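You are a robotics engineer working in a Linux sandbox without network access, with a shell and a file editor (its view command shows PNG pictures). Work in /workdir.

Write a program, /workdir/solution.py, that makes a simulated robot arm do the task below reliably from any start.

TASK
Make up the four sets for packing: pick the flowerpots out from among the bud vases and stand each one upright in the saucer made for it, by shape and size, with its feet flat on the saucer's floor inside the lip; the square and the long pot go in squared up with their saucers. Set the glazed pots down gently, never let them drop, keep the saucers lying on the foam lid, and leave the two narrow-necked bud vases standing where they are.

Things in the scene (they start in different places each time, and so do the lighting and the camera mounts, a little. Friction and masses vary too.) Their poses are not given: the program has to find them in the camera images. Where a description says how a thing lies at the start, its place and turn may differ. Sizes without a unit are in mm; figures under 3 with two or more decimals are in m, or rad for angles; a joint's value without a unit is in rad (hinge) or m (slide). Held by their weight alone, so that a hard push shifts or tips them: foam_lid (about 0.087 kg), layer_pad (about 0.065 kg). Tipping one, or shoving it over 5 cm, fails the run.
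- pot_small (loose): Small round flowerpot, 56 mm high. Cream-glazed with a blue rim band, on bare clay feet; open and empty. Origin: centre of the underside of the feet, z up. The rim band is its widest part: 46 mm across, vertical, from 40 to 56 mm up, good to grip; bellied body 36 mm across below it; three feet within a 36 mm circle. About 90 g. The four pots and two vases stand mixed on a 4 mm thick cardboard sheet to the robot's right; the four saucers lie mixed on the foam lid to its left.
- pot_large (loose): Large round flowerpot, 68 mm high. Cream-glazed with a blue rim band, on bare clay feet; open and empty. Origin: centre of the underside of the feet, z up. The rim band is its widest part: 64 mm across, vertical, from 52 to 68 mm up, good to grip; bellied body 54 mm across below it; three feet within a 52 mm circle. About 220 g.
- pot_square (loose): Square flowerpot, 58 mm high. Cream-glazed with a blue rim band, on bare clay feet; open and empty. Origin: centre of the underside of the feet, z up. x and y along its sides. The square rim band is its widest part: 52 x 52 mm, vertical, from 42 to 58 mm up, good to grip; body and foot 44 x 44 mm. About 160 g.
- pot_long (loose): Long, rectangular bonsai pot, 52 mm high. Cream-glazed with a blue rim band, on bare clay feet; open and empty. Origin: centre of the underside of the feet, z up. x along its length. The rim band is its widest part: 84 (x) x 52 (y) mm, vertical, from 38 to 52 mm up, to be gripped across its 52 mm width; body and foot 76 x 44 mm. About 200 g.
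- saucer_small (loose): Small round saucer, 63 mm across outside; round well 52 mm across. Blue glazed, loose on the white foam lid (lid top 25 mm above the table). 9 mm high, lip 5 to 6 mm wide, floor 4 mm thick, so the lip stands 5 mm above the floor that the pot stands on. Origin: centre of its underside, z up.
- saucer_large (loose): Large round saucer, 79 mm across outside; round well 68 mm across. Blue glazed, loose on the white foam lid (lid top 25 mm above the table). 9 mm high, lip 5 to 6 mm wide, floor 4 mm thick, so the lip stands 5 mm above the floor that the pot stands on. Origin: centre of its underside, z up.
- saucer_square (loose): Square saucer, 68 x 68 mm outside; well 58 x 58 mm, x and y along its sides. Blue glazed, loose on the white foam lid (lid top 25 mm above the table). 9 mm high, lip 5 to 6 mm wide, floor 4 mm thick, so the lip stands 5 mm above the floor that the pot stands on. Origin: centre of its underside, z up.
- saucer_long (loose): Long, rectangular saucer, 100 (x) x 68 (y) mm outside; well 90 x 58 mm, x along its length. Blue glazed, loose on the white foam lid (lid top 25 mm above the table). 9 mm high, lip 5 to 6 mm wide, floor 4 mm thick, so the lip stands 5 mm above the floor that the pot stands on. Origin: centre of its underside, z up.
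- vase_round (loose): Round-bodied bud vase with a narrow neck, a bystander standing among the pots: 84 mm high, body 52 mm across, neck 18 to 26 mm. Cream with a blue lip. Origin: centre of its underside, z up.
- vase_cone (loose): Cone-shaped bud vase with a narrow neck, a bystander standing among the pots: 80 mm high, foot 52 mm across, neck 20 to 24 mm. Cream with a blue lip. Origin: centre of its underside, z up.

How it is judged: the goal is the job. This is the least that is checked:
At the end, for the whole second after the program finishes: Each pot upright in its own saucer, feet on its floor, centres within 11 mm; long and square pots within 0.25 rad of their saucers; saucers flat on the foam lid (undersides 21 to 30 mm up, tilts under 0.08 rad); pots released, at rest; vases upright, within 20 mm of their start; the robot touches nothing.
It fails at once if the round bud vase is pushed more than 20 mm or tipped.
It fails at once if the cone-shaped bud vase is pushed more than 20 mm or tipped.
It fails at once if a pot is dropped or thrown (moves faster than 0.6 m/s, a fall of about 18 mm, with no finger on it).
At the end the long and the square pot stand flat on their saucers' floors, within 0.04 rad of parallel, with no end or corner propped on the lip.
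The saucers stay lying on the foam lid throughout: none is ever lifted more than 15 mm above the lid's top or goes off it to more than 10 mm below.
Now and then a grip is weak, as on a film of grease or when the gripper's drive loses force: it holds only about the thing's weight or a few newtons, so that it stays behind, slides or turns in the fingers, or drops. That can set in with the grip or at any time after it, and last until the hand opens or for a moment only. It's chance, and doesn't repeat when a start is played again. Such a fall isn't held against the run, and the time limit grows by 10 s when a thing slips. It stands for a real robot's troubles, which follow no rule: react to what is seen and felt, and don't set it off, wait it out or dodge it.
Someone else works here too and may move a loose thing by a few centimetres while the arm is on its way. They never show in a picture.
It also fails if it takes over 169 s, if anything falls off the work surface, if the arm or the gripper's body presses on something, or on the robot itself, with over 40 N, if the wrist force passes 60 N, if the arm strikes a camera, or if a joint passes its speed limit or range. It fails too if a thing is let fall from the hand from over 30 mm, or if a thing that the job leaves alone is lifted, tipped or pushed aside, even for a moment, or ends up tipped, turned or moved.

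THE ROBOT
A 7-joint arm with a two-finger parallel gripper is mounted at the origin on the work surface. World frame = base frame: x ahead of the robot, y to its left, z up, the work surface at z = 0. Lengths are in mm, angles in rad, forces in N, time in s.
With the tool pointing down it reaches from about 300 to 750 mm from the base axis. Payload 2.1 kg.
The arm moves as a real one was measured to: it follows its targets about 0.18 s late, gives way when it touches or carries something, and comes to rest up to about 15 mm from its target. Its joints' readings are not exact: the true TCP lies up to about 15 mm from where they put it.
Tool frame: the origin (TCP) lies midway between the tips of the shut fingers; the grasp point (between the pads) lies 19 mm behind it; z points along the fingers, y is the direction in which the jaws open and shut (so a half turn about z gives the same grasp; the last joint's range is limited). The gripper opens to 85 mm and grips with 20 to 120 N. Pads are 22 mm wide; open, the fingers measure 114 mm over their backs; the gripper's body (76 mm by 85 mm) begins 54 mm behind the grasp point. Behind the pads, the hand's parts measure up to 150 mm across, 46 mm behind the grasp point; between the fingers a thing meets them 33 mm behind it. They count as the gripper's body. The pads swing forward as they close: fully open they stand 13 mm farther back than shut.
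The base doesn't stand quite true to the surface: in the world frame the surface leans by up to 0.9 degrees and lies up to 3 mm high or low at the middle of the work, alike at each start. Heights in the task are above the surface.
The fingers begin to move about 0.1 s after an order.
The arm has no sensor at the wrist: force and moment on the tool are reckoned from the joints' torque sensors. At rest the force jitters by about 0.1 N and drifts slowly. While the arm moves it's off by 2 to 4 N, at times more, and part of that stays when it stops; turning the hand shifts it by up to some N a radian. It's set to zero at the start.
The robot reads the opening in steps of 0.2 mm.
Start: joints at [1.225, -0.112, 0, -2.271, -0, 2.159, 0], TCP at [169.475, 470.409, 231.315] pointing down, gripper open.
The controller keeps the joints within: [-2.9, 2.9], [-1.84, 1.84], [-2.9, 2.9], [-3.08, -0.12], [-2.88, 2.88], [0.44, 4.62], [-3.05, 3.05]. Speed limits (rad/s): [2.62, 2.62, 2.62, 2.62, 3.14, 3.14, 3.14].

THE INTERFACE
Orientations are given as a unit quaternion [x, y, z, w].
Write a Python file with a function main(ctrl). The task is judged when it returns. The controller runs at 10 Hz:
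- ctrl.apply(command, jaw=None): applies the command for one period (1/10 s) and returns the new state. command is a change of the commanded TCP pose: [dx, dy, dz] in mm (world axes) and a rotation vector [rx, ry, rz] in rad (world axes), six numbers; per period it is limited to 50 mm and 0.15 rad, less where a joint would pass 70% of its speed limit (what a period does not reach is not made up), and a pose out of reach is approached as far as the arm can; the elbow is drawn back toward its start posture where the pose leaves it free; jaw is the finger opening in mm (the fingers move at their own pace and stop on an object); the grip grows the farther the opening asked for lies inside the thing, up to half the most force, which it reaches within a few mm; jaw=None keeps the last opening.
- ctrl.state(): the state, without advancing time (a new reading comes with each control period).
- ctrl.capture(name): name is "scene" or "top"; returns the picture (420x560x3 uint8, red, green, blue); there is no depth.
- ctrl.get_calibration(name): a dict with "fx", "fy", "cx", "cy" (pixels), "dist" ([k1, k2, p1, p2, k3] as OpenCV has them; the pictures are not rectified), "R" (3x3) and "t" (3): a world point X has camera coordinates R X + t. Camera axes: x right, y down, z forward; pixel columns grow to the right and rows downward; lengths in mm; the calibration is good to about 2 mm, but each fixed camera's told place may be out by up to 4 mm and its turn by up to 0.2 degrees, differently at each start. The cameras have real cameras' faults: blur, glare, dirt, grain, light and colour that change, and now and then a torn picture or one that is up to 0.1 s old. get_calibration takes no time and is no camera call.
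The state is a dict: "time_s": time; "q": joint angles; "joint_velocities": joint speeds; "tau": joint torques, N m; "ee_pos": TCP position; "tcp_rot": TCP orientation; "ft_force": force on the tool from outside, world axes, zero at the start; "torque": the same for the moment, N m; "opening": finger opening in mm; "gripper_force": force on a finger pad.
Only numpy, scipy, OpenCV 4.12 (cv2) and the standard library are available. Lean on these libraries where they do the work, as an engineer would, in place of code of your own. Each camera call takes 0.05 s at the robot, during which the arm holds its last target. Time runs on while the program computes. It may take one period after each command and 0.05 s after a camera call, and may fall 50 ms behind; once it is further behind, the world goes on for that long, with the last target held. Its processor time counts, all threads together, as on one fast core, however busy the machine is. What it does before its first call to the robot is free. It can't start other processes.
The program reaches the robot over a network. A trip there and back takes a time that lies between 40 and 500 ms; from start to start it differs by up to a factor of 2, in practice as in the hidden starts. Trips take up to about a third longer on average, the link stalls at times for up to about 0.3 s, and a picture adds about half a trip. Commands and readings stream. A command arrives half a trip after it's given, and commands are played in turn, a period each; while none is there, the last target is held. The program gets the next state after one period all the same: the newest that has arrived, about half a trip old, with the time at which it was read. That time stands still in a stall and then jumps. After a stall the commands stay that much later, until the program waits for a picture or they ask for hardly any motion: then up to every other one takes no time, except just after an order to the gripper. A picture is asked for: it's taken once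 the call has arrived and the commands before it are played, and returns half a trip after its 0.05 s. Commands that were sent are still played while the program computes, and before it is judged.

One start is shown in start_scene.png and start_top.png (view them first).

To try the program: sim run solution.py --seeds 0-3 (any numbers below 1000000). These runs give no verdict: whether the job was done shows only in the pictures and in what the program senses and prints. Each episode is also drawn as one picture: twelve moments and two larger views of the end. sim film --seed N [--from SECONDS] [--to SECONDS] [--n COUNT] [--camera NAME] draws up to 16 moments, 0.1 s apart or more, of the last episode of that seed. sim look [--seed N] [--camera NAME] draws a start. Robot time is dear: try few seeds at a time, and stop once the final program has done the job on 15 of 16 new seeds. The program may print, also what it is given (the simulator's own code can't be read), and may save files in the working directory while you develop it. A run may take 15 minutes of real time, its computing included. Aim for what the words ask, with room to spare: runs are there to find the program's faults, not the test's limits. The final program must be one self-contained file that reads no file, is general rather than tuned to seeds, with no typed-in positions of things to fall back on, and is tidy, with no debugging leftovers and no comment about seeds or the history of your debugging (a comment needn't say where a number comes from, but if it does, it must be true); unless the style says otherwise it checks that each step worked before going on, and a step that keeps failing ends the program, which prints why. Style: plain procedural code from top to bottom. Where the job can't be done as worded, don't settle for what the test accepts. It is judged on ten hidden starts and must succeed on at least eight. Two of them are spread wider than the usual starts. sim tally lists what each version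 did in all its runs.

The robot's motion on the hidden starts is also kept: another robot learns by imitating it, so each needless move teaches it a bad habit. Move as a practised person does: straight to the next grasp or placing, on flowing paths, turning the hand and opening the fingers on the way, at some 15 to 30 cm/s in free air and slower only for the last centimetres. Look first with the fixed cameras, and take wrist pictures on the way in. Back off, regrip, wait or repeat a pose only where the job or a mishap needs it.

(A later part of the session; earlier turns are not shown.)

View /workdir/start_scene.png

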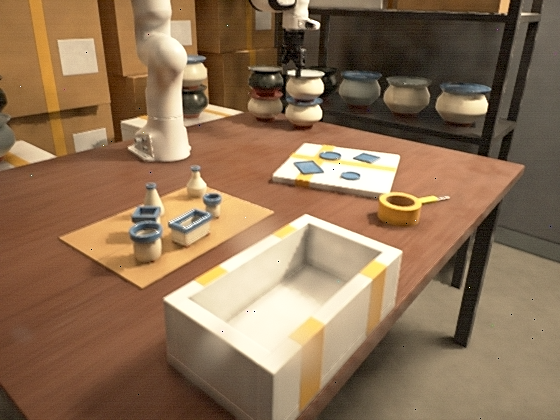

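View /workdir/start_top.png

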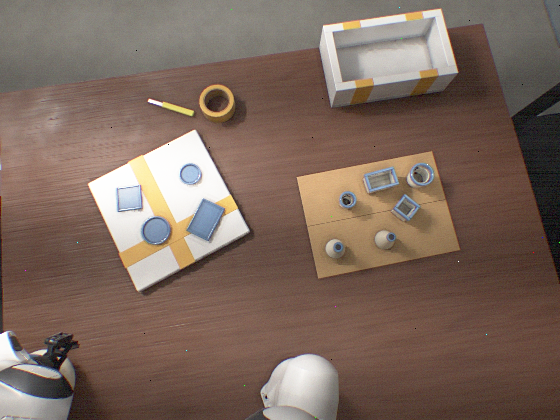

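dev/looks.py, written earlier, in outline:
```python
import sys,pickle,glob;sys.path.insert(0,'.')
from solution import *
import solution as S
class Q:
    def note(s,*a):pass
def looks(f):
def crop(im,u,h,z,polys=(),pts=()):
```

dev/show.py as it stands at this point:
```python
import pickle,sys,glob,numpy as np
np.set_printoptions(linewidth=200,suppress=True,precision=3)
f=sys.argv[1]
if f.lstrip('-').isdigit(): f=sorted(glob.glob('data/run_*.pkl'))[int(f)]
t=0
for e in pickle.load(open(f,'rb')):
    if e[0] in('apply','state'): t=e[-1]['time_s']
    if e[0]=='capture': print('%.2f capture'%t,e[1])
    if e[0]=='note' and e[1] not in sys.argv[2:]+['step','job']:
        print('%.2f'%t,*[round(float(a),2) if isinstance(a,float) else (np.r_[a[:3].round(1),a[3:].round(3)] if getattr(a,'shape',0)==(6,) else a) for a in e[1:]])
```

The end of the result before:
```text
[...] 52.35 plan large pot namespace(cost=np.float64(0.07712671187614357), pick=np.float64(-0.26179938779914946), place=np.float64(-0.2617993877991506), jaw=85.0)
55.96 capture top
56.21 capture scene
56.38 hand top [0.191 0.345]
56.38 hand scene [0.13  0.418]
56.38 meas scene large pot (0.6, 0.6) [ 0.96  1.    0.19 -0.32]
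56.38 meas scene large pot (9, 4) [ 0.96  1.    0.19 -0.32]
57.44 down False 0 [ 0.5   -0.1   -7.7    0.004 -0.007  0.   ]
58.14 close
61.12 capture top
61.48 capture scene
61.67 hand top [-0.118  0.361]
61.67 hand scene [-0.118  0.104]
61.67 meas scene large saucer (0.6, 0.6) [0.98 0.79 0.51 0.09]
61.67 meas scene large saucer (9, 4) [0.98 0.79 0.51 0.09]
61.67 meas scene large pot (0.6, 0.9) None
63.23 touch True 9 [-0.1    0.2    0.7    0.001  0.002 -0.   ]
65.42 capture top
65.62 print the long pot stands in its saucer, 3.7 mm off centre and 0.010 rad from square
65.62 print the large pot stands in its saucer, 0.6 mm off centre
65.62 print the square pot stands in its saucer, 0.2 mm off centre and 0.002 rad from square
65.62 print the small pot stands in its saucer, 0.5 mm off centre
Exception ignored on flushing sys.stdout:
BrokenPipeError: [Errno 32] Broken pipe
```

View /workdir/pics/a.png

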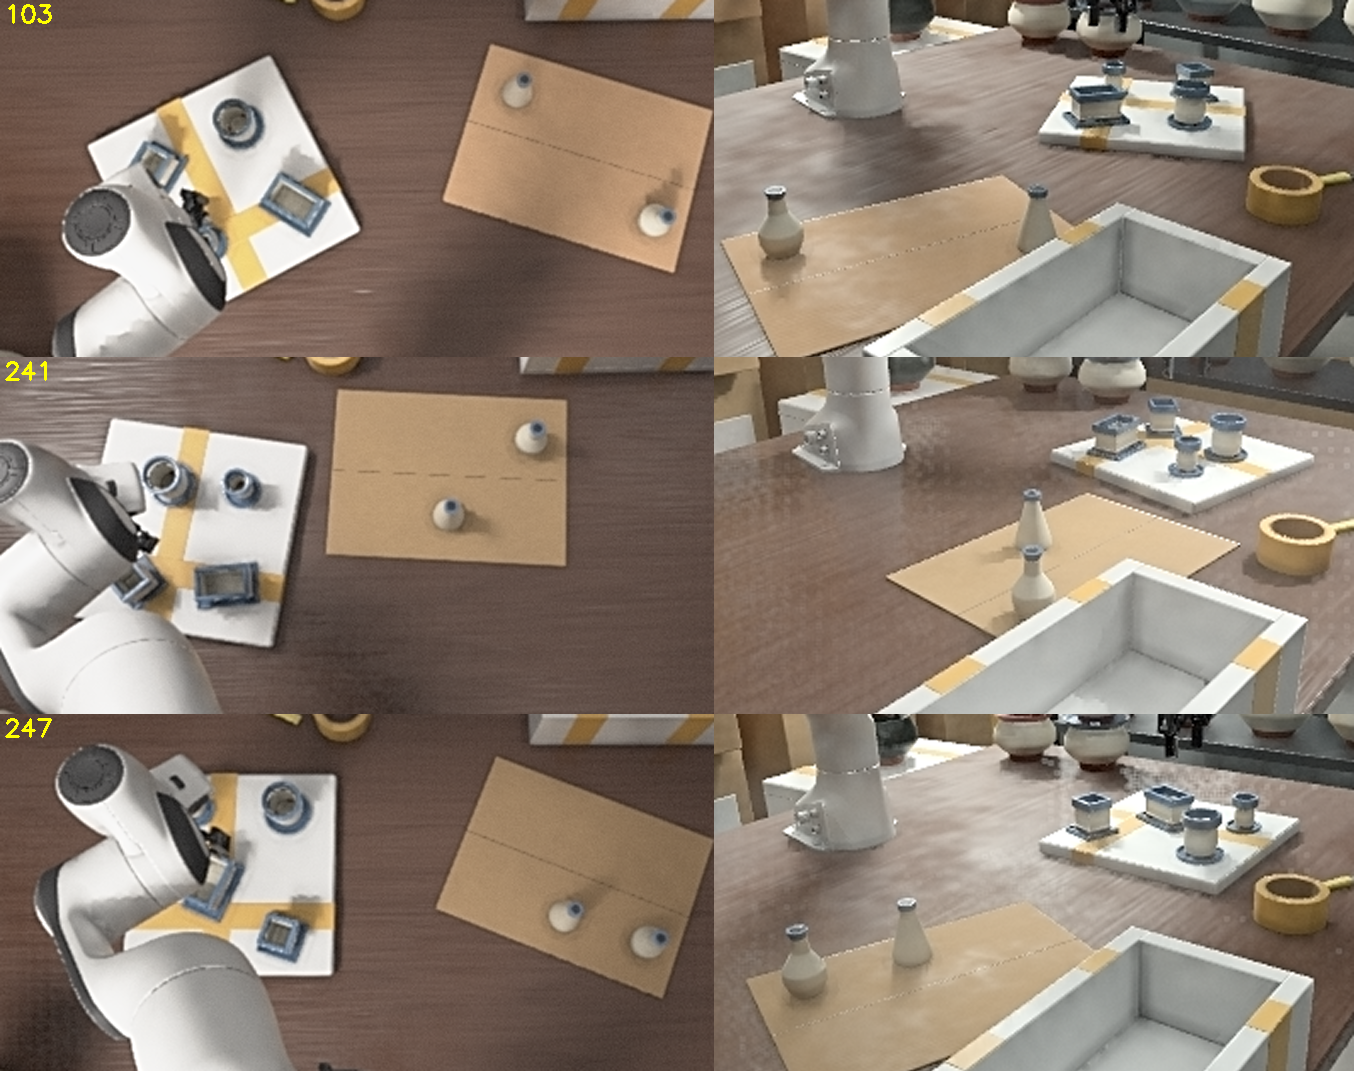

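```bash
cd /workdir && OMP_NUM_THREADS=1 python - <<'E'
import sys;sys.path.insert(0,'dev')
from looks import *
fs=sorted(glob.glob('data/run_*'))
for f in fs[-23:-9]+fs[-3:]:
    L=pickle.load(open(f,'rb'));o=[];job=None
    for e in L:
        if e[0]=='note' and e[1]=='job': job=SimpleNamespace(**e[2])
        if e[0]=='note' and e[1]=='touch':
            sg=np.nan
            if job is not None and job.holding:
                pot=job.holding;H=linearise(job,lambda x:thing_pose(job,pot,x)[2:3,3],np.r_[JOINTS,SURFACE,pot.slots])[1];sg=np.sqrt(H@job.P@H.T)[0,0]
            o.append('%+.1f(%.1f)'%(-e[4][2],sg))
    print(f[-10:-4],*o)
ims=[]
L=pickle.load(open(fs[-1],'rb'))
for e in L:
    if e[0]=='capture' and e[1]=='scene': ims.append(cv2.resize(e[2][110:300,110:440],None,fx=1.6,fy=1.6,interpolation=cv2.INTER_CUBIC))
sheet(ims[:12],3)
E
```

View /workdir/pics/b.png

```text
384657 +0.1(1.4) -1.6(0.9) +1.1(0.9) +0.3(1.0)
385483 +1.6(1.1) +1.3(0.9) -1.2(1.0) +0.8(1.1)
416749 +0.3(1.1) +0.9(0.9) +0.9(0.9) +0.5(1.1)
419174 -0.8(1.3) +5.7(1.1) +5.5(1.0) +0.6(1.0) -0.0(1.1)
502743 +0.7(1.2) +2.4(1.2) +0.2(0.9) -1.5(0.9)
521990 -0.0(1.2) -0.2(1.0) +1.5(1.2) +0.4(0.9)
846604 -1.9(1.2) +0.9(1.0) +0.3(1.0) -1.3(0.9)
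848014 -1.6(1.0) +1.3(1.2) -0.0(1.0) -1.2(0.9)
862010 -0.4(1.4) -1.7(1.0) +0.2(1.2) -0.5(0.9)
962729 -2.1(1.1) +0.7(0.9) -1.2(1.0) -0.0(1.2)
966582 -0.0(1.5) -0.5(0.9) -1.0(1.0) +0.5(1.0)
969305 -2.1(1.3) -0.6(1.1) +0.3(1.1) +0.2(1.0)
975143 +0.6(1.4) +0.5(1.2) -2.3(1.0) -0.5(0.9)
141124 -0.8(1.2) -4.9(1.1) +2.6(1.2) -0.7(1.0)
208087 -0.1(1.4) -2.0(1.0) -0.1(1.0) +0.1(1.1)
212315 +3.2(1.0) -1.6(1.0) +7.0(1.0) +6.0(1.1) -0.2(1.0)
254313 +0.6(1.0) -0.0(1.3) +1.2(1.0) -0.7(0.9)
```

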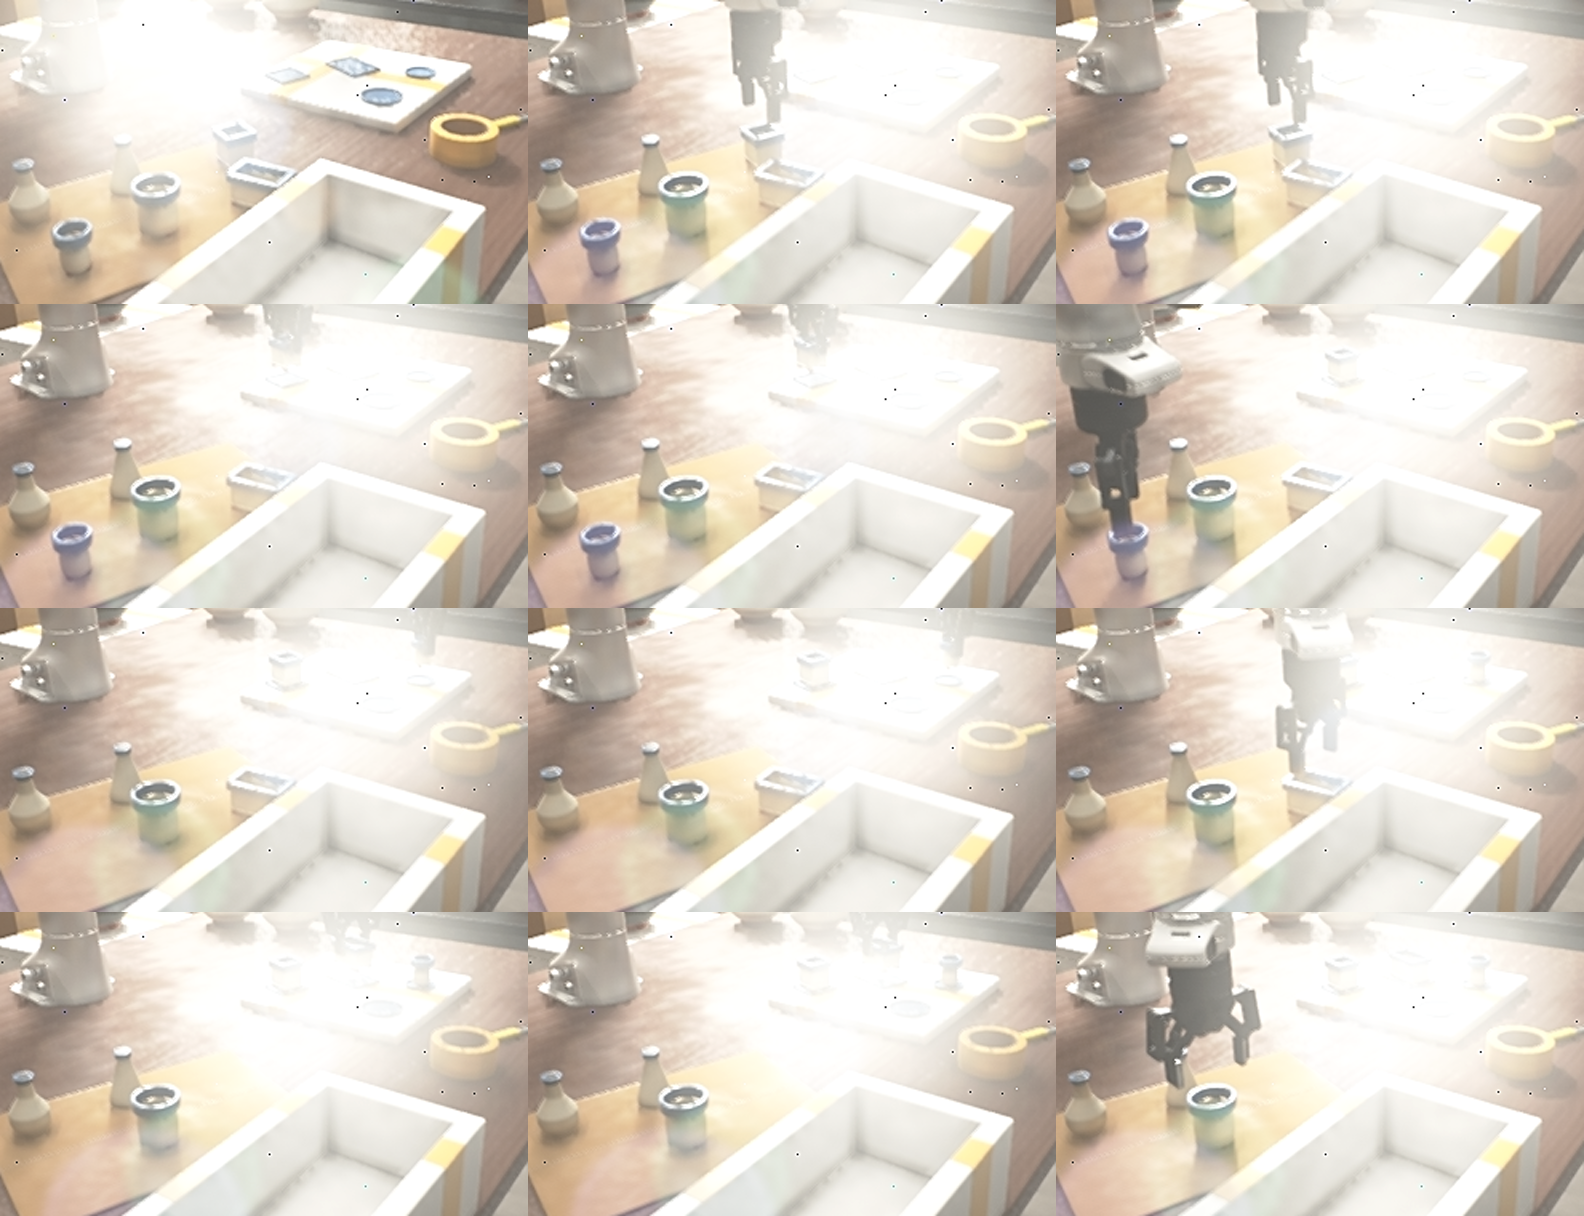

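```bash
cd /workdir && python dev/show.py -2 search | grep -v "meas top" | grep -v capture | sed -n 22,80p; OMP_NUM_THREADS=1 python - <<'E'
import pickle,glob,numpy as np
L=pickle.load(open(sorted(glob.glob('data/run_*'))[-2],'rb'))
for e in L:
    if e[0]=='apply':
        s=e[-1]
        if 20.5<s['time_s']<39: print('%.1f z%.1f op%.1f g%.0f fz%.1f'%(s['time_s'],s['ee_pos'][2],s['opening'],s['gripper_force'],s['ft_force'][2]),end=' | ')
E
```

```text
11.43 touch True 9 [-1.9    1.7   -3.2    0.002  0.002  0.004]
11.43 print the large pot stopped 3 mm above its saucer's floor
15.81 hand top [ 0.529 -0.648]
15.81 hand scene [-0.033  0.121]
15.81 meas scene large pot (0.6, 0.9) [0.97 0.52 0.21 0.02]
17.44 touch True 9 [-0.6    0.9    1.6    0.002  0.004  0.005]
17.94 plan square pot namespace(cost=np.float64(0.29309913698475754), pick=np.float64(0.7939026044909675), place=np.float64(0.6922578055756462), jaw=np.float64(78.0))
21.09 hand top [ 0.227 -0.275]
21.09 hand scene [-0.149  0.013]
21.09 meas scene square pot (0.6, 0.6) [ 0.94  0.78 -0.03  0.09]
21.09 meas scene square pot (9, 4) [ 0.94  0.78 -0.03  0.09]
22.06 down False 0 [ 2.3    2.2   -2.7    0.007 -0.003  0.002]
22.69 close
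25.77 hand top [-0.605  0.177]
25.77 hand scene [-0.138 -0.101]
25.77 meas scene square saucer (0.6, 0.6) [0.91 0.93 0.4  0.01]
25.77 meas scene square saucer (9, 4) [0.94 0.95 0.41 0.02]
25.77 meas scene square pot (0.6, 0.9) [ 0.88  0.47 -0.18  1.71]
27.38 touch True 18 [-0.6   -0.    -7.     0.     0.002 -0.   ]
27.89 plan long pot namespace(cost=np.float64(1.293948163949473), pick=np.float64(-1.1219010493519446), place=np.float64(-1.5045245062454915), jaw=np.float64(78.0))
31.66 hand top [1.161 0.411]
31.66 hand scene [0.055 0.469]
31.66 meas scene long pot (0.6, 0.6) [ 0.94  1.   -0.37  0.18]
31.66 meas scene long pot (9, 4) [ 0.94  1.   -0.37  0.18]
32.76 down False 0 [ 1.9    1.     0.3    0.008 -0.006 -0.   ]
33.34 close
36.64 hand top [-1.147  0.003]
36.64 hand scene [-0.589  1.099]
36.64 meas scene long saucer (0.6, 0.6) [ 0.95  0.78 -0.18  0.05]
36.64 meas scene long saucer (9, 4) [ 0.95  0.78 -0.18  0.05]
36.64 meas scene long pot (0.6, 0.9) [0.88 0.38 0.68 1.95]
38.38 touch True 18 [-0.2   -0.6   -6.    -0.001  0.003  0.001]
38.99 plan small pot namespace(cost=np.float64(0.44212721329011073), pick=np.float64(-0.7853981633974471), place=np.float64(-0.7853981633974476), jaw=np.float64(72.0))
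42.49 hand top [-0.542  0.065]
42.49 hand scene [0.176 0.575]
42.49 meas scene small pot (0.6, 0.6) [ 0.94  0.74  0.11 -0.39]
42.49 meas scene small pot (9, 4) [ 0.94  0.74  0.11 -0.39]
43.76 down False 0 [ 2.     1.3   -4.8    0.003 -0.007  0.002]
44.46 close
48.12 hand top [-0.141  0.333]
48.12 hand scene [-0.32   1.073]
48.12 meas scene small saucer (0.6, 0.6) [ 0.97  0.94  0.15 -0.03]
48.12 meas scene small saucer (9, 4) [ 0.97  0.94  0.15 -0.03]
48.12 meas scene small pot (0.6, 0.9) [ 0.97  0.39 -0.99  0.17]
49.72 touch True 9 [-0.3 -0.4  0.2  0.   0.   0. ]
52.33 print the long pot stands in its saucer, 0.9 mm off centre and 0.001 rad from square
52.33 print the large pot stands in its saucer, 2.2 mm off centre
52.33 print the square pot stands in its saucer, 2.0 mm off centre and 0.016 rad from square
52.33 print the small pot stands in its saucer, 1.8 mm off centre
21.2 z85.5 op77.9 g0 fz0.4 | 21.3 z85.5 op77.9 g0 fz0.4 | 21.4 z85.3 op77.9 g0 fz0.6 | 21.5 z84.6 op77.9 g0 fz0.6 | 21.6 z82.2 op77.9 g0 fz1.4 | 21.7 z76.4 op77.9 g0 fz1.2 | 21.8 z69.3 op77.9 g0 fz1.3 | 21.9 z60.0 op77.9 g0 fz0.7 | 22.0 z52.4 op77.9 g0 fz0.5 | 22.1 z47.2 op77.9 g0 fz0.4 | 22.2 z42.0 op77.9 g0 fz0.7 | 22.3 z40.6 op77.9 g0 fz1.0 | 22.4 z40.7 op76.6 g0 fz0.9 | 22.5 z40.7 op62.8 g0 fz1.0 | 22.6 z41.4 op51.1 g63 fz0.1 | 22.7 z41.1 op51.1 g64 fz0.2 | 22.8 z41.1 op51.1 g64 fz2.1 | 22.9 z41.1 op51.1 g64 fz2.5 | 23.0 z41.1 op51.1 g64 fz2.6 | 23.1 z41.2 op51.1 g64 fz-0.0 | 23.2 z41.7 op51.1 g63 fz-1.9 | 23.3 z44.7 op51.1 g63 fz-2.9 | 23.4 z48.7 op51.1 g63 fz-3.0 | 23.5 z61.1 op51.1 g63 fz-2.0 | 23.6 z70.4 op51.1 g63 fz-0.5 | 23.7 z82.2 op51.1 g63 fz-1.2 | 23.8 z88.9 op51.1 g63 fz-0.5 | 23.9 z91.8 op51.1 g63 fz0.2 | 24.0 z92.8 op51.1 g63 fz-1.0 | 24.1 z92.9 op51.1 g63 fz-1.2 | 24.2 z93.0 op51.1 g63 fz-1.0 | 24.3 z93.2 op51.1 g63 fz-1.7 | 24.4 z94.6 op51.1 g63 fz-1.6 | 24.5 z98.9 op51.1 g63 fz-1.3 | 24.6 z101.6 op51.1 g63 fz-1.1 | 24.7 z102.6 op51.1 g63 fz-1.1 | 24.8 z102.4 op51.1 g63 fz-1.3 |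 24.9 z101.8 op51.7 g17 fz-1.5 | 24.9 z101.5 op50.8 g70 fz-1.2 | 25.1 z100.6 op50.8 g70 fz-1.7 | 25.2 z100.0 op50.8 g70 fz-0.5 | 25.9 z99.4 op50.8 g70 fz-0.5 | 26.0 z99.4 op50.8 g70 fz-0.2 | 26.1 z99.3 op50.8 g70 fz-0.4 | 26.2 z99.0 op50.8 g70 fz-0.4 | 26.3 z97.8 op50.8 g70 fz-0.4 | 26.4 z95.5 op50.8 g70 fz-0.5 | 26.5 z93.4 op50.8 g70 fz-0.7 | 26.6 z90.0 op50.8 g70 fz-0.4 | 26.7 z88.3 op50.8 g70 fz0.3 | 26.8 z86.6 op50.8 g70 fz0.1 | 26.9 z85.5 op50.8 g70 fz0.1 | 27.0 z84.2 op50.8 g70 fz0.7 | 27.1 z82.2 op50.8 g70 fz0.4 | 27.2 z79.9 op50.8 g70 fz0.8 | 27.3 z77.7 op50.8 g70 fz0.3 | 27.4 z77.3 op50.8 g71 fz4.0 | 27.5 z77.3 op50.8 g71 fz4.3 | 27.6 z77.2 op50.8 g71 fz5.2 | 27.7 z77.2 op50.8 g71 fz6.2 | 27.8 z77.2 op50.8 g71 fz4.3 | 27.9 z77.0 op66.2 g0 fz1.8 | 28.0 z76.9 op69.9 g0 fz1.5 | 28.1 z76.8 op69.9 g0 fz1.7 | 28.2 z76.8 op69.9 g0 fz1.7 | 28.3 z76.8 op69.9 g0 fz1.3 | 28.4 z77.0 op69.9 g0 fz0.8 | 28.5 z79.5 op69.9 g0 fz0.2 | 28.6 z85.3 op69.9 g0 fz-0.3 | 28.7 z95.3 op69.9 g0 fz-0.9 | 28.8 z108.0 op69.9 g0 fz0.1 | 28.9 z117.1 op69.9 g0 fz1.1 | 29.0 z122.6 op69.9 g0 fz1.2 | 29.1 z123.2 op69.9 g0 fz0.9 | 29.2 z120.9 op69.9 g0 fz0.5 | 29.3 z119.1 op69.9 g0 fz-0.2 | 29.4 z115.6 op77.9 g0 fz0.4 | 29.5 z113.4 op77.9 g0 fz-0.1 | 29.6 z112.4 op77.9 g0 fz-0.6 | 29.7 z111.9 op77.9 g0 fz0.3 | 29.8 z112.2 op77.9 g0 fz0.9 | 29.9 z110.8 op77.9 g0 fz0.7 | 30.0 z107.4 op77.9 g0 fz0.1 | 30.1 z104.9 op77.9 g0 fz0.4 | 30.2 z102.7 op77.9 g0 fz0.5 | 30.3 z100.5 op77.9 g0 fz1.0 | 30.4 z98.3 op77.9 g0 fz0.1 | 30.5 z96.9 op77.9 g0 fz0.9 | 30.6 z95.4 op77.9 g0 fz1.3 | 30.7 z93.3 op77.9 g0 fz1.6 | 30.8 z90.3 op77.9 g0 fz1.8 | 30.9 z86.8 op77.9 g0 fz0.1 | 31.0 z83.8 op77.9 g0 fz0.2 | 31.9 z79.3 op77.9 g0 fz0.4 | 31.9 z79.3 op77.9 g0 fz0.5 | 32.0 z79.2 op77.9 g0 fz0.8 | 32.1 z78.7 op77.9 g0 fz0.9 | 32.2 z76.2 op77.9 g0 fz1.8 | 32.4 z70.0 op77.9 g0 fz1.4 | 32.4 z62.6 op77.9 g0 fz1.9 | 32.5 z52.9 op77.9 g0 fz1.8 | 32.6 z46.6 op77.9 g0 fz1.4 | 32.8 z38.0 op77.9 g0 fz1.2 | 32.9 z35.0 op77.9 g0 fz1.3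 | 32.9 z34.7 op77.9 g0 fz1.6 | 33.0 z34.6 op76.6 g0 fz1.2 | 33.1 z34.4 op64.2 g0 fz1.3 | 33.2 z34.9 op51.1 g64 fz-0.1 | 33.3 z35.0 op51.1 g64 fz-1.4 | 33.4 z34.7 op51.1 g64 fz-1.0 | 33.6 z34.6 op51.1 g64 fz2.1 | 33.6 z34.6 op51.1 g64 fz0.4 | 33.8 z34.9 op51.1 g64 fz-1.3 | 33.9 z36.3 op51.1 g64 fz-1.8 | 34.0 z40.9 op51.1 g64 fz-2.6 | 34.0 z47.0 op51.1 g64 fz-2.6 | 34.2 z58.7 op51.1 g64 fz-2.7 | 34.2 z66.5 op51.1 g64 fz-2.5 | 34.3 z74.2 op51.3 g48 fz-1.5 | 34.5 z79.8 op51.7 g17 fz-2.0 | 34.5 z81.0 op50.8 g70 fz-1.0 | 34.6 z80.5 op50.8 g70 fz-1.5 | 34.7 z79.8 op50.8 g70 fz-1.6 | 34.8 z79.6 op50.8 g70 fz-1.2 | 34.9 z80.0 op50.8 g70 fz-1.9 | 34.9 z80.0 op50.8 g70 fz-1.9 | 35.1 z82.8 op50.8 g70 fz-1.0 | 35.2 z84.1 op50.8 g70 fz-0.9 | 35.3 z85.0 op50.8 g70 fz-1.4 | 35.4 z85.3 op50.8 g70 fz-1.5 | 35.5 z85.5 op50.8 g70 fz-0.4 | 35.6 z86.0 op50.8 g70 fz-1.2 | 35.8 z86.9 op50.8 g70 fz-0.8 | 35.9 z87.7 op50.8 g70 fz-1.4 | 36.0 z88.3 op50.8 g70 fz-1.3 | 36.8 z89.7 op50.8 g70 fz-1.3 | 36.9 z89.7 op50.8 g70 fz-1.3 | 37.0 z89.7 op50.8 g70 fz-1.2 | 37.1 z89.8 op50.8 g70 fz-1.2 | 37.2 z89.4 op50.8 g70 fz-0.6 | 37.3 z87.7 op50.8 g70 fz-0.8 | 37.4 z85.9 op50.8 g70 fz-0.6 | 37.5 z81.5 op50.8 g70 fz-0.3 | 37.6 z79.4 op50.8 g70 fz-0.3 | 37.7 z77.4 op50.8 g70 fz-0.5 | 37.8 z75.6 op50.8 g70 fz-0.6 | 37.9 z74.0 op50.8 g70 fz-0.7 | 38.0 z71.7 op50.8 g70 fz-0.3 | 38.1 z69.7 op50.8 g70 fz-0.7 | 38.2 z68.7 op50.8 g70 fz2.0 | 38.3 z68.7 op50.8 g70 fz2.3 | 38.4 z68.6 op50.8 g71 fz4.0 | 38.5 z68.6 op50.8 g71 fz5.3 | 38.6 z68.6 op50.8 g71 fz7.5 | 38.7 z68.6 op50.8 g71 fz7.9 | 38.8 z68.6 op50.8 g71 fz5.4 | 38.9 z68.5 op59.1 g0 fz0.6 | 39.0 z68.5 op69.9 g0 fz0.1 |
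```

```bash
cd /workdir && OMP_NUM_THREADS=1 python - <<'E'
import pickle,glob,numpy as np
np.set_printoptions(linewidth=200,suppress=True,precision=1)
L=pickle.load(open(sorted(glob.glob('data/run_*'))[-2],'rb'))
for e in L:
    if e[0]=='apply':
        s=e[-1]
        if 9.8<s['time_s']<12.2 or 16.4<s['time_s']<17.9: print('%.2f'%s['time_s'],s['ee_pos'],'op%.1f g%.0f'%(s['opening'],s['gripper_force']),s['ft_force'],e[1][:3])
E
```

```text
9.90 [561.4 367.1 110. ] op61.7 g66 [-0.9  0.6 -1.4] [ 0.8 -0.5 -1.5]
10.12 [561.4 367.1 110. ] op61.7 g66 [-0.9  0.6 -1.4] [ 1.8 -0.6 -4.3]
10.24 [561.4 367.1 110. ] op61.7 g66 [-1.   0.5 -1.4] [ 1.1 -0.8 -4.8]
10.33 [561.4 367.1 110. ] op61.7 g66 [-0.8  0.6 -1.4] [-0.3 -0.8 -5.1]
10.42 [561.5 366.8 109.7] op61.7 g66 [-1.   0.8 -1.2] [-2.2 -0.6 -4.7]
10.53 [561.7 365.2 107.7] op61.7 g66 [-0.6  1.  -0.8] [-1.2 -0.3 -3.2]
10.61 [562.1 363.7 105.2] op61.7 g66 [-0.5  1.1 -0.5] [-0.7 -0.1 -1. ]
10.74 [563.4 361.9  99. ] op61.7 g66 [-0.2  0.7 -0.6] [-0.7 -0.1 -2.4]
10.84 [563.8 361.7  93.8] op61.7 g66 [-0.7 -0.4 -1.3] [-0.8  0.3 -2.2]
10.92 [563.9 361.9  90.3] op61.7 g66 [-0.5 -0.1 -0.9] [-0.7  0.3 -2.1]
11.03 [564.  362.   86.8] op61.7 g66 [-0.6 -0.3 -0.9] [-0.6  0.3 -2.1]
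11.13 [564.1 362.1  85.1] op61.7 g66 [-0.7 -0.4 -0.9] [-0.5  0.3 -2.1]
11.23 [564.2 362.2  83.9] op61.7 g66 [-0.7 -0.3 -0.8] [-0.4  0.3 -2. ]
11.33 [564.3 362.4  82.5] op61.7 g66 [-0.4 -0.7 -0.6] [-0.4  0.3 -2. ]
11.43 [564.6 362.8  82. ] op61.7 g66 [-0.6 -1.   2.2] [-0.4  0.3 -2. ]
11.53 [564.7 363.   82. ] op61.7 g66 [-0.6 -1.1  2.1] [3.1 0.9 2.9]
11.64 [564.8 363.1  81.7] op61.7 g66 [-1.1 -1.4  3.6] [-1.7 -0.9  6.7]
11.72 [564.8 363.2  81.6] op61.7 g66 [-1.  -1.7  4.4] [-2.6 -0.7  8. ]
11.83 [564.8 363.4  81.5] op61.7 g66 [-0.5 -1.9  3.6] [-5.7  0.4 10.4]
11.92 [563.7 364.2  80.3] op61.7 g66 [-0.3 -0.8 -0.7] [-8.8  3.4 12.1]
12.03 [561.9 365.7  78.7] op61.7 g66 [-0.1 -0.7 -2.3] [-13.4   6.4  12.2]
12.13 [561.5 367.2  79.9] op61.7 g66 [-0.2 -0.8 -3.2] [-17.8   9.3  11.2]
16.43 [563.9 362.5 103. ] op61.7 g66 [-0.4  0.8 -1.1] [ 0.1 -0.6 -2.5]
16.52 [563.6 363.5  99.1] op61.7 g66 [-0.3  0.4 -0.9] [-0.  -0.4 -0.5]
16.63 [563.5 363.9  93.8] op61.7 g66 [-0.6  0.5 -1.8] [-0.1 -0.3 -2.4]
16.73 [563.6 363.8  89.6] op61.7 g66 [-0.7  0.2 -1.8] [-0.5 -0.2 -2.1]
16.83 [563.7 363.8  87. ] op61.7 g66 [-1.2 -0.1 -1.7] [-0.4 -0.1 -2.1]
16.94 [563.7 363.8  85.4] op61.7 g66 [-0.8  0.4 -1.5] [-0.3 -0.  -2. ]
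17.04 [563.6 363.6  84.1] op61.7 g66 [-0.8  0.4 -1.2] [-0.2  0.1 -2. ]
17.15 [563.3 363.4  82.4] op61.7 g66 [-0.6 -0.  -1.9] [-0.2  0.1 -2. ]
17.26 [563.2 363.4  80.6] op61.7 g66 [-0.8  0.3 -1.8] [-0.1  0.2 -2. ]
17.36 [562.9 363.8  78.7] op61.7 g66 [-0.8 -0.1 -1.7] [-0.1  0.2 -2. ]
17.44 [562.8 364.2  77.3] op61.7 g67 [-1.7 -1.   6.3] [-0.1  0.2 -2. ]
17.54 [563.  364.4  77.3] op61.7 g66 [-1.2 -0.8  1.2] [ 1.  -1.1  6.8]
17.65 [563.  364.4  77.3] op61.7 g66 [-1.1 -1.   2.4] [0. 0. 0.]
17.75 [563.  364.4  77.3] op61.7 g66 [-1.5 -1.1  2.8] [0. 0. 0.]
17.85 [563.  364.4  77.2] op64.2 g0 [-0.5 -0.2  0.5] [0. 0. 0.]
```

```bash
cd /workdir && OMP_NUM_THREADS=1 python - <<'E'
import sys;sys.path.insert(0,'dev')
from looks import *
fs=sorted(glob.glob('data/run_*'))
LL=looks(fs[-2]);ims=[]
for k,(job,p) in enumerate(LL):
    sa=job.saucers['large'];po=job.pots['large']
    print(k,list(p),job.x[sa.slots],job.x[po.slots],po.held,job.x[:7]*1000,job.x[10:13],job.x[13:16]*1000)
for k in (1,2,3,4,6):
    job,p=LL[k];sa=job.saucers['large'];po=job.pots['large']
    for n in('top','scene'):
        if n not in p: ims.append(ims[0]*0);continue
        pic=p[n];draw_shapes(job,pic);cam=camera(job,n)
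        u=project(cam,thing_pose(job,sa)[:3,3]+(0,0,30))
        ims.append(crop(pic.image,u,28,7));ims.append(crop(pic.image,u,28,7,pic.shapes[sa.name]+pic.shapes[po.name]))
    if len(ims)%4: ims.append(ims[0]*0)
sheet(ims,4)
E
```

View /workdir/pics/b.png

```text
0 ['top', 'scene'] [550.66  364.264  25.032   0.   ] [663.838  33.197   3.88    0.   ] False [  2.361   7.965   2.85  -10.183   6.921 -17.53    0.   ] [-0.411 -0.8    0.35 ] [-0.68  -0.505  3.848]
1 ['top', 'scene'] [551.274 364.523  25.034   0.   ] [  0.046   0.    -37.661  -0.   ] True [  2.043   4.314   2.869  -9.402   8.72  -15.707   0.   ] [ 0.188 -0.479  1.13 ] [-0.448 -0.582  3.837]
2 ['top'] [551.717 363.4    25.044   0.   ] [ -0.122   0.    -37.795   0.   ] True [  1.524   3.682   2.893  -9.26    8.391 -15.808   0.   ] [ 0.796 -0.712  0.098] [-0.099 -0.462  3.892]
3 ['top', 'scene'] [551.721 363.4    25.045   0.   ] [ -0.122   0.    -37.795   0.   ] True [  1.522   3.677   2.891  -9.257   8.392 -15.804   0.   ] [ 0.796 -0.714  0.096] [-0.101 -0.46   3.894]
4 ['top', 'scene'] [551.231 363.495  25.058   0.   ] [552.007 362.781  29.      0.519] False [  0.641   4.131   3.459  -9.478   8.899 -16.67   -0.   ] [ 0.09  -1.016  0.616] [-0.014 -0.35   3.398]
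5 ['top', 'scene'] [551.857 363.042  25.048   0.   ] [553.765 364.045  29.069   0.518] False [  0.739   5.441   2.676  -7.773   9.691 -16.932  -0.023] [ 0.028 -0.678  0.125] [0.429 0.29  3.628]
6 ['top', 'scene'] [552.245 362.849  25.051   0.   ] [554.153 364.113  29.068   0.518] False [ -0.05    5.738   3.41   -6.968   9.37  -17.194  -0.024] [ 0.297 -0.583 -0.459] [0.48  0.516 3.673]
7 ['top', 'scene'] [552.764 362.491  25.051   0.   ] [554.64  363.797  29.055   0.514] False [ -1.057   6.281   3.516  -5.901  11.068 -16.635   1.652] [ 1.094 -0.679 -1.082] [0.414 0.442 3.749]
8 ['top', 'scene'] [552.737 362.407  25.051   0.   ] [554.582 363.703  29.051   0.515] False [ -1.804   6.597   4.392  -5.634  10.571 -17.745   1.686] [ 1.298 -1.131 -1.377] [0.107 0.434 3.347]
9 ['top', 'scene'] [552.26  362.141  25.041   0.   ] [554.077 363.455  29.051   0.513] False [ -1.97    6.342   4.805  -6.946  10.52  -17.557   3.207] [ 0.996 -1.312 -1.018] [0.306 0.242 3.23 ]
10 ['top'] [552.215 362.147  25.048   0.   ] [554.022 363.441  29.052   0.514] False [ -1.492   6.321   4.413  -7.204  10.372 -17.72    3.247] [ 1.065 -1.356 -1.115] [0.2   0.191 3.235]
```

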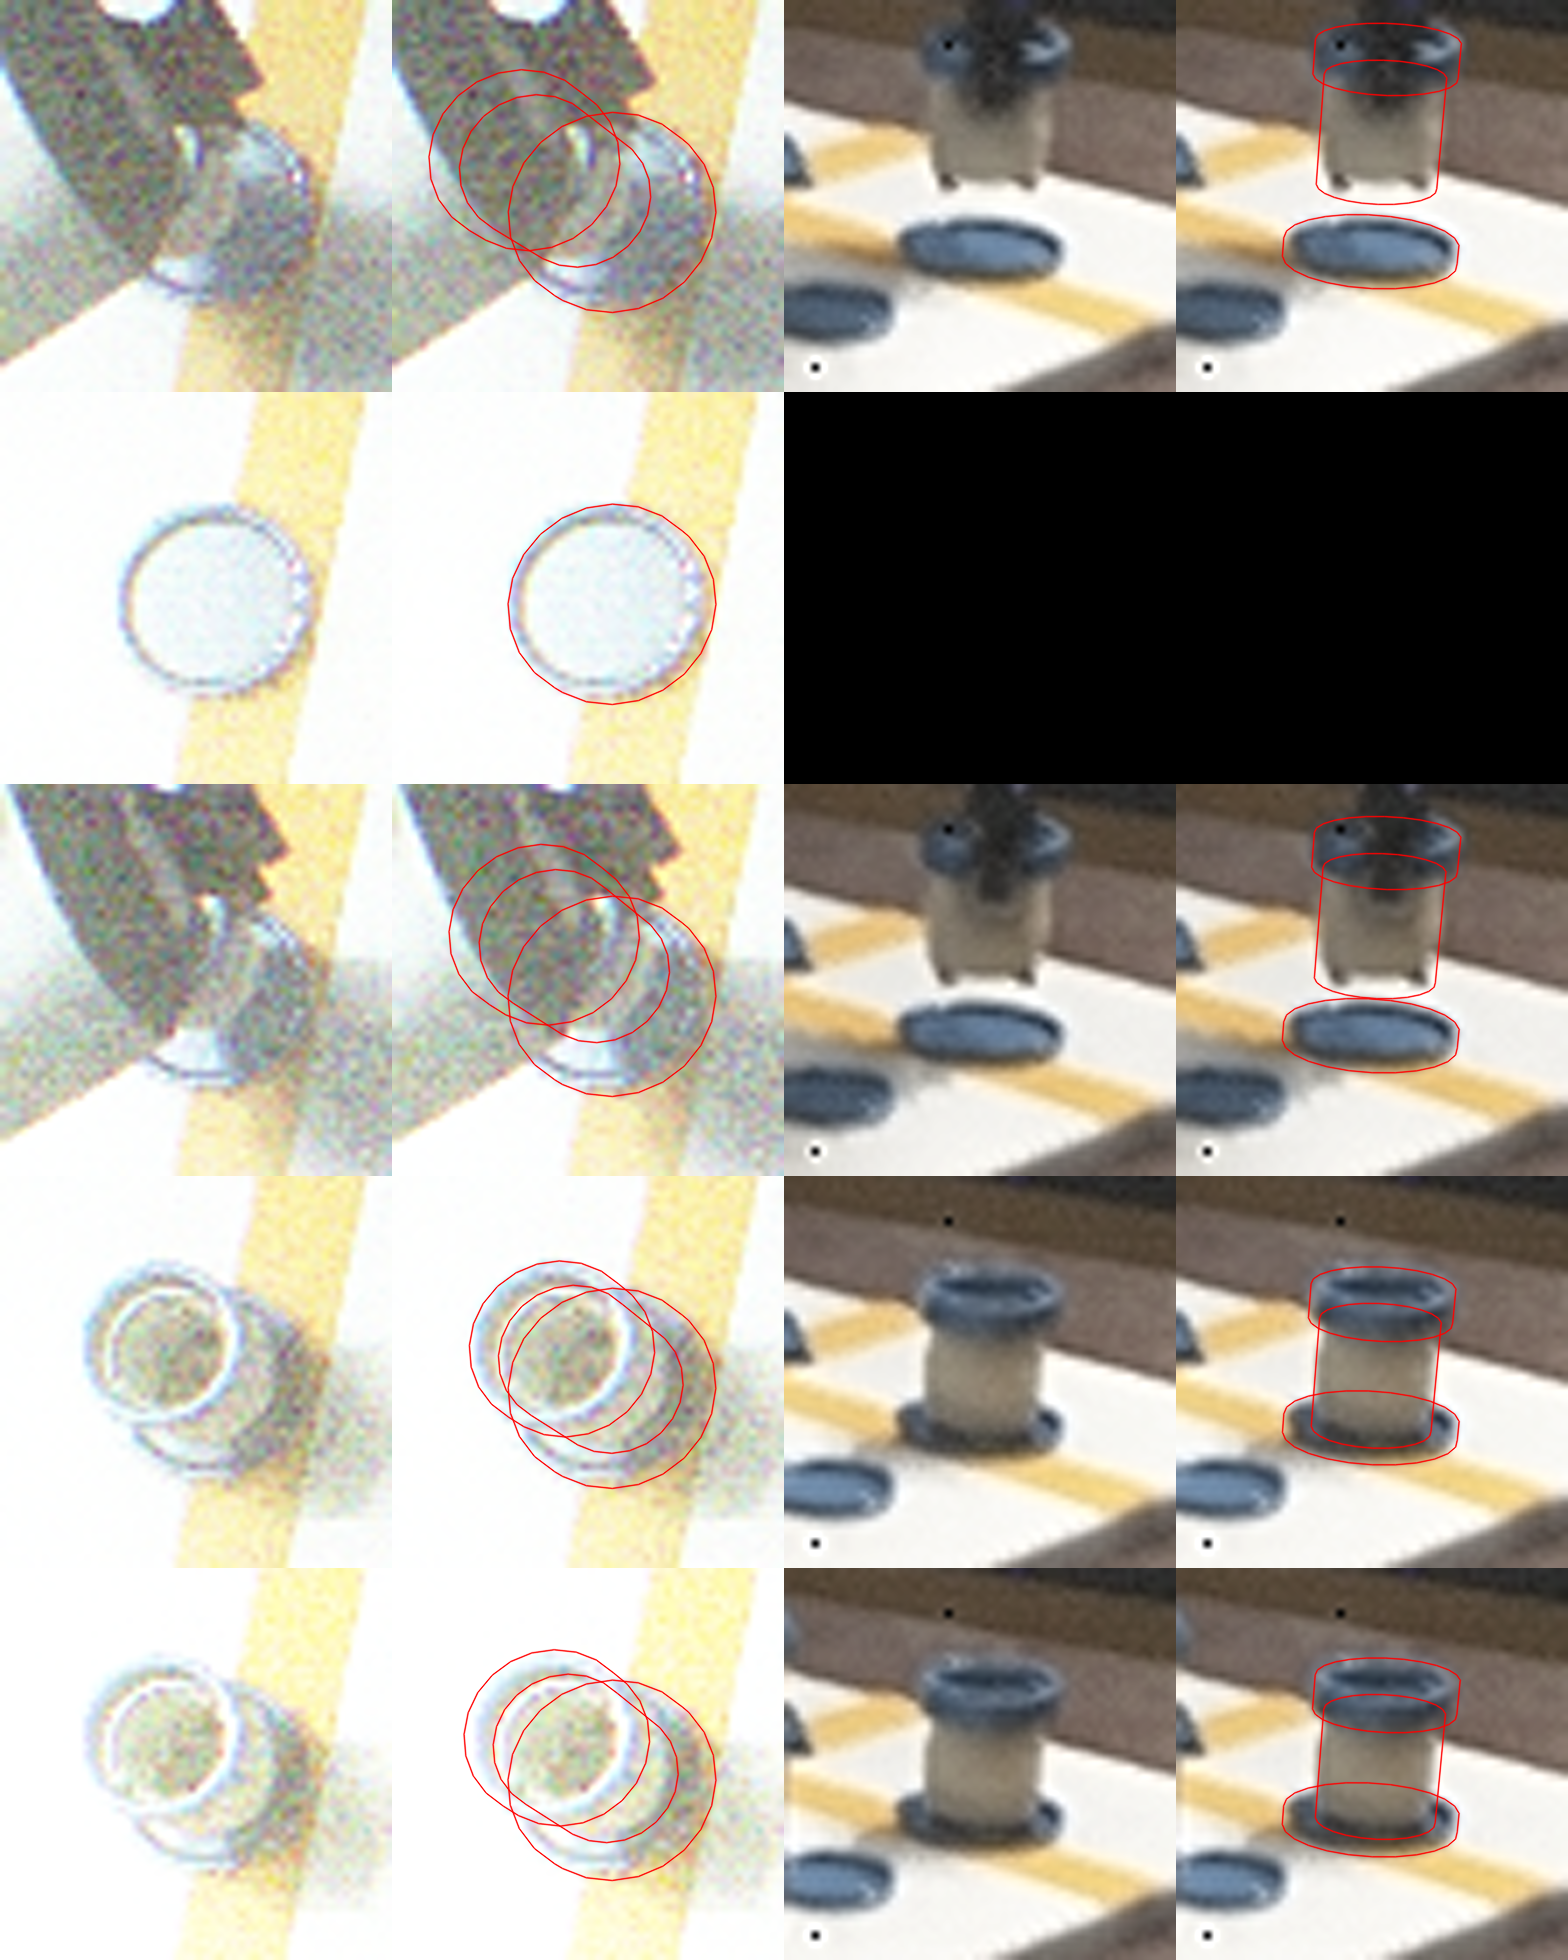

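```bash
cd /workdir && OMP_NUM_THREADS=1 python - <<'E'
import sys;sys.path.insert(0,'dev')
from looks import *
fs=sorted(glob.glob('data/run_*'));ims=[]
for f in fs[-3:]:
    print(f)
    for k,(job,p) in enumerate(looks(f)):
        if 'top' not in p: continue
        top=p['top'];draw_shapes(job,top);o=[]
        for t in job.pots.values():
            if t.seated:
                m=measure_thing(job,top,t,(1,1));s=measure_thing(job,top,job.saucers[t.kind],(1,1))
                if m and m.share>.75:
                    o.append('%s %.2f %s'%(t.kind,m.score,m.shift.round(1))+(' [sa %.2f %.2f %s]'%(s.score,s.share,s.shift.round(1)) if s else ''))
                    if not t.views['top']: ims.append(crop(top.image,m.pixel,26,6,[top.shapes[t.name][-1]+m.shift]))
        if o: print(' ',k,' | '.join(o))
sheet(ims,5)
E
```

View /workdir/pics/b.png

```text
data/run_1799230208087.pkl
  2 square 0.93 [0.6 0.8] [sa 0.93 0.76 [ 0.4 -0.3]]
  4 large 0.96 [0.2 0.7] [sa 0.99 0.60 [-0.4 -0.7]] | square 0.93 [0.  0.1] [sa 0.97 0.76 [-0.1 -0.1]]
  5 large 0.89 [-0.  -0.2] [sa 0.96 0.58 [-0.3  0. ]]
  6 large 0.97 [0.  0.1] [sa 0.99 0.60 [-0.2 -0.6]] | square 0.93 [0.1 0. ] [sa 0.94 0.76 [ 0.3 -0.3]] | small 0.91 [ 0.3 -0. ] [sa 0.98 0.63 [-0.2 -0.4]]
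  7 square 0.93 [0.  0.1] [sa 0.97 0.76 [-0.1 -0.2]]
  8 long 0.98 [0.6 0.3] [sa 0.97 0.69 [-0.3 -0.4]] | large 0.86 [ 0.  -0.1] [sa 0.99 0.60 [-0.4 -0.5]]
data/run_1799230212315.pkl
  4 large 0.67 [-0.8 -0.5] [sa 0.97 0.61 [-0.  -0.1]]
  5 large 0.80 [-0.4 -0.1] [sa 0.97 0.62 [-0. -0.]]
  6 large 0.53 [-0.2  0. ] [sa 0.97 0.61 [0.1 0.1]] | square 0.83 [-0.4 -0. ] [sa 0.95 0.60 [-0.1 -0.2]]
  7 large 0.68 [-0.1 -0.1] [sa 0.96 0.50 [-0.1  0.1]]
  8 long 0.86 [ 0.4 -0.2] [sa 0.96 0.56 [-0.1 -0.2]] | large 0.44 [ 0.4 -0. ] [sa 0.96 0.61 [0.2 0.1]] | square 0.75 [-0.2  0. ] [sa 0.95 0.60 [-0.1  0.1]]
  10 long 0.82 [-0.  -0.2] [sa 0.97 0.53 [-0.2 -0.1]] | small 0.83 [ 0.1 -0.5] [sa 0.97 0.64 [0.1 0.2]]
data/run_1799230254313.pkl
  6 square 0.88 [-0.3  0.5] [sa 0.97 0.56 [ 0.2 -0.1]]
  8 square 0.92 [-0.1 -0. ] [sa 0.97 0.57 [ 0.1 -0.2]]
  10 square 0.93 [-0. -0.] [sa 0.93 0.57 [-0.3  0.3]] | small 0.94 [-0.3  0. ] [sa 0.95 0.62 [-0.5 -0.1]]
  11 square 0.92 [ 0.1 -0.1] [sa 0.97 0.41 [ 0.1 -0.1]]
  12 square 0.89 [ 0.1 -0. ] [sa 0.97 0.57 [ 0.1 -0.2]] | small 0.88 [-0.1 -0.1] [sa 0.97 0.65 [-0.2 -0.2]]
  13 square 0.93 [-0.  -0.1] [sa 0.97 0.46 [ 0.  -0.2]]
  14 long 0.92 [ 0.1 -0.7] [sa 0.97 0.56 [ 0.1 -0.2]] | square 0.93 [ 0.  -0.1] [sa 0.93 0.57 [-0.4  0.1]] | small 0.95 [-0.1  0. ] [sa 0.94 0.65 [-0.3 -0. ]]
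  16 large 0.94 [-0.1 -0.1] [sa 0.97 0.58 [-0.2 -0.2]]
```

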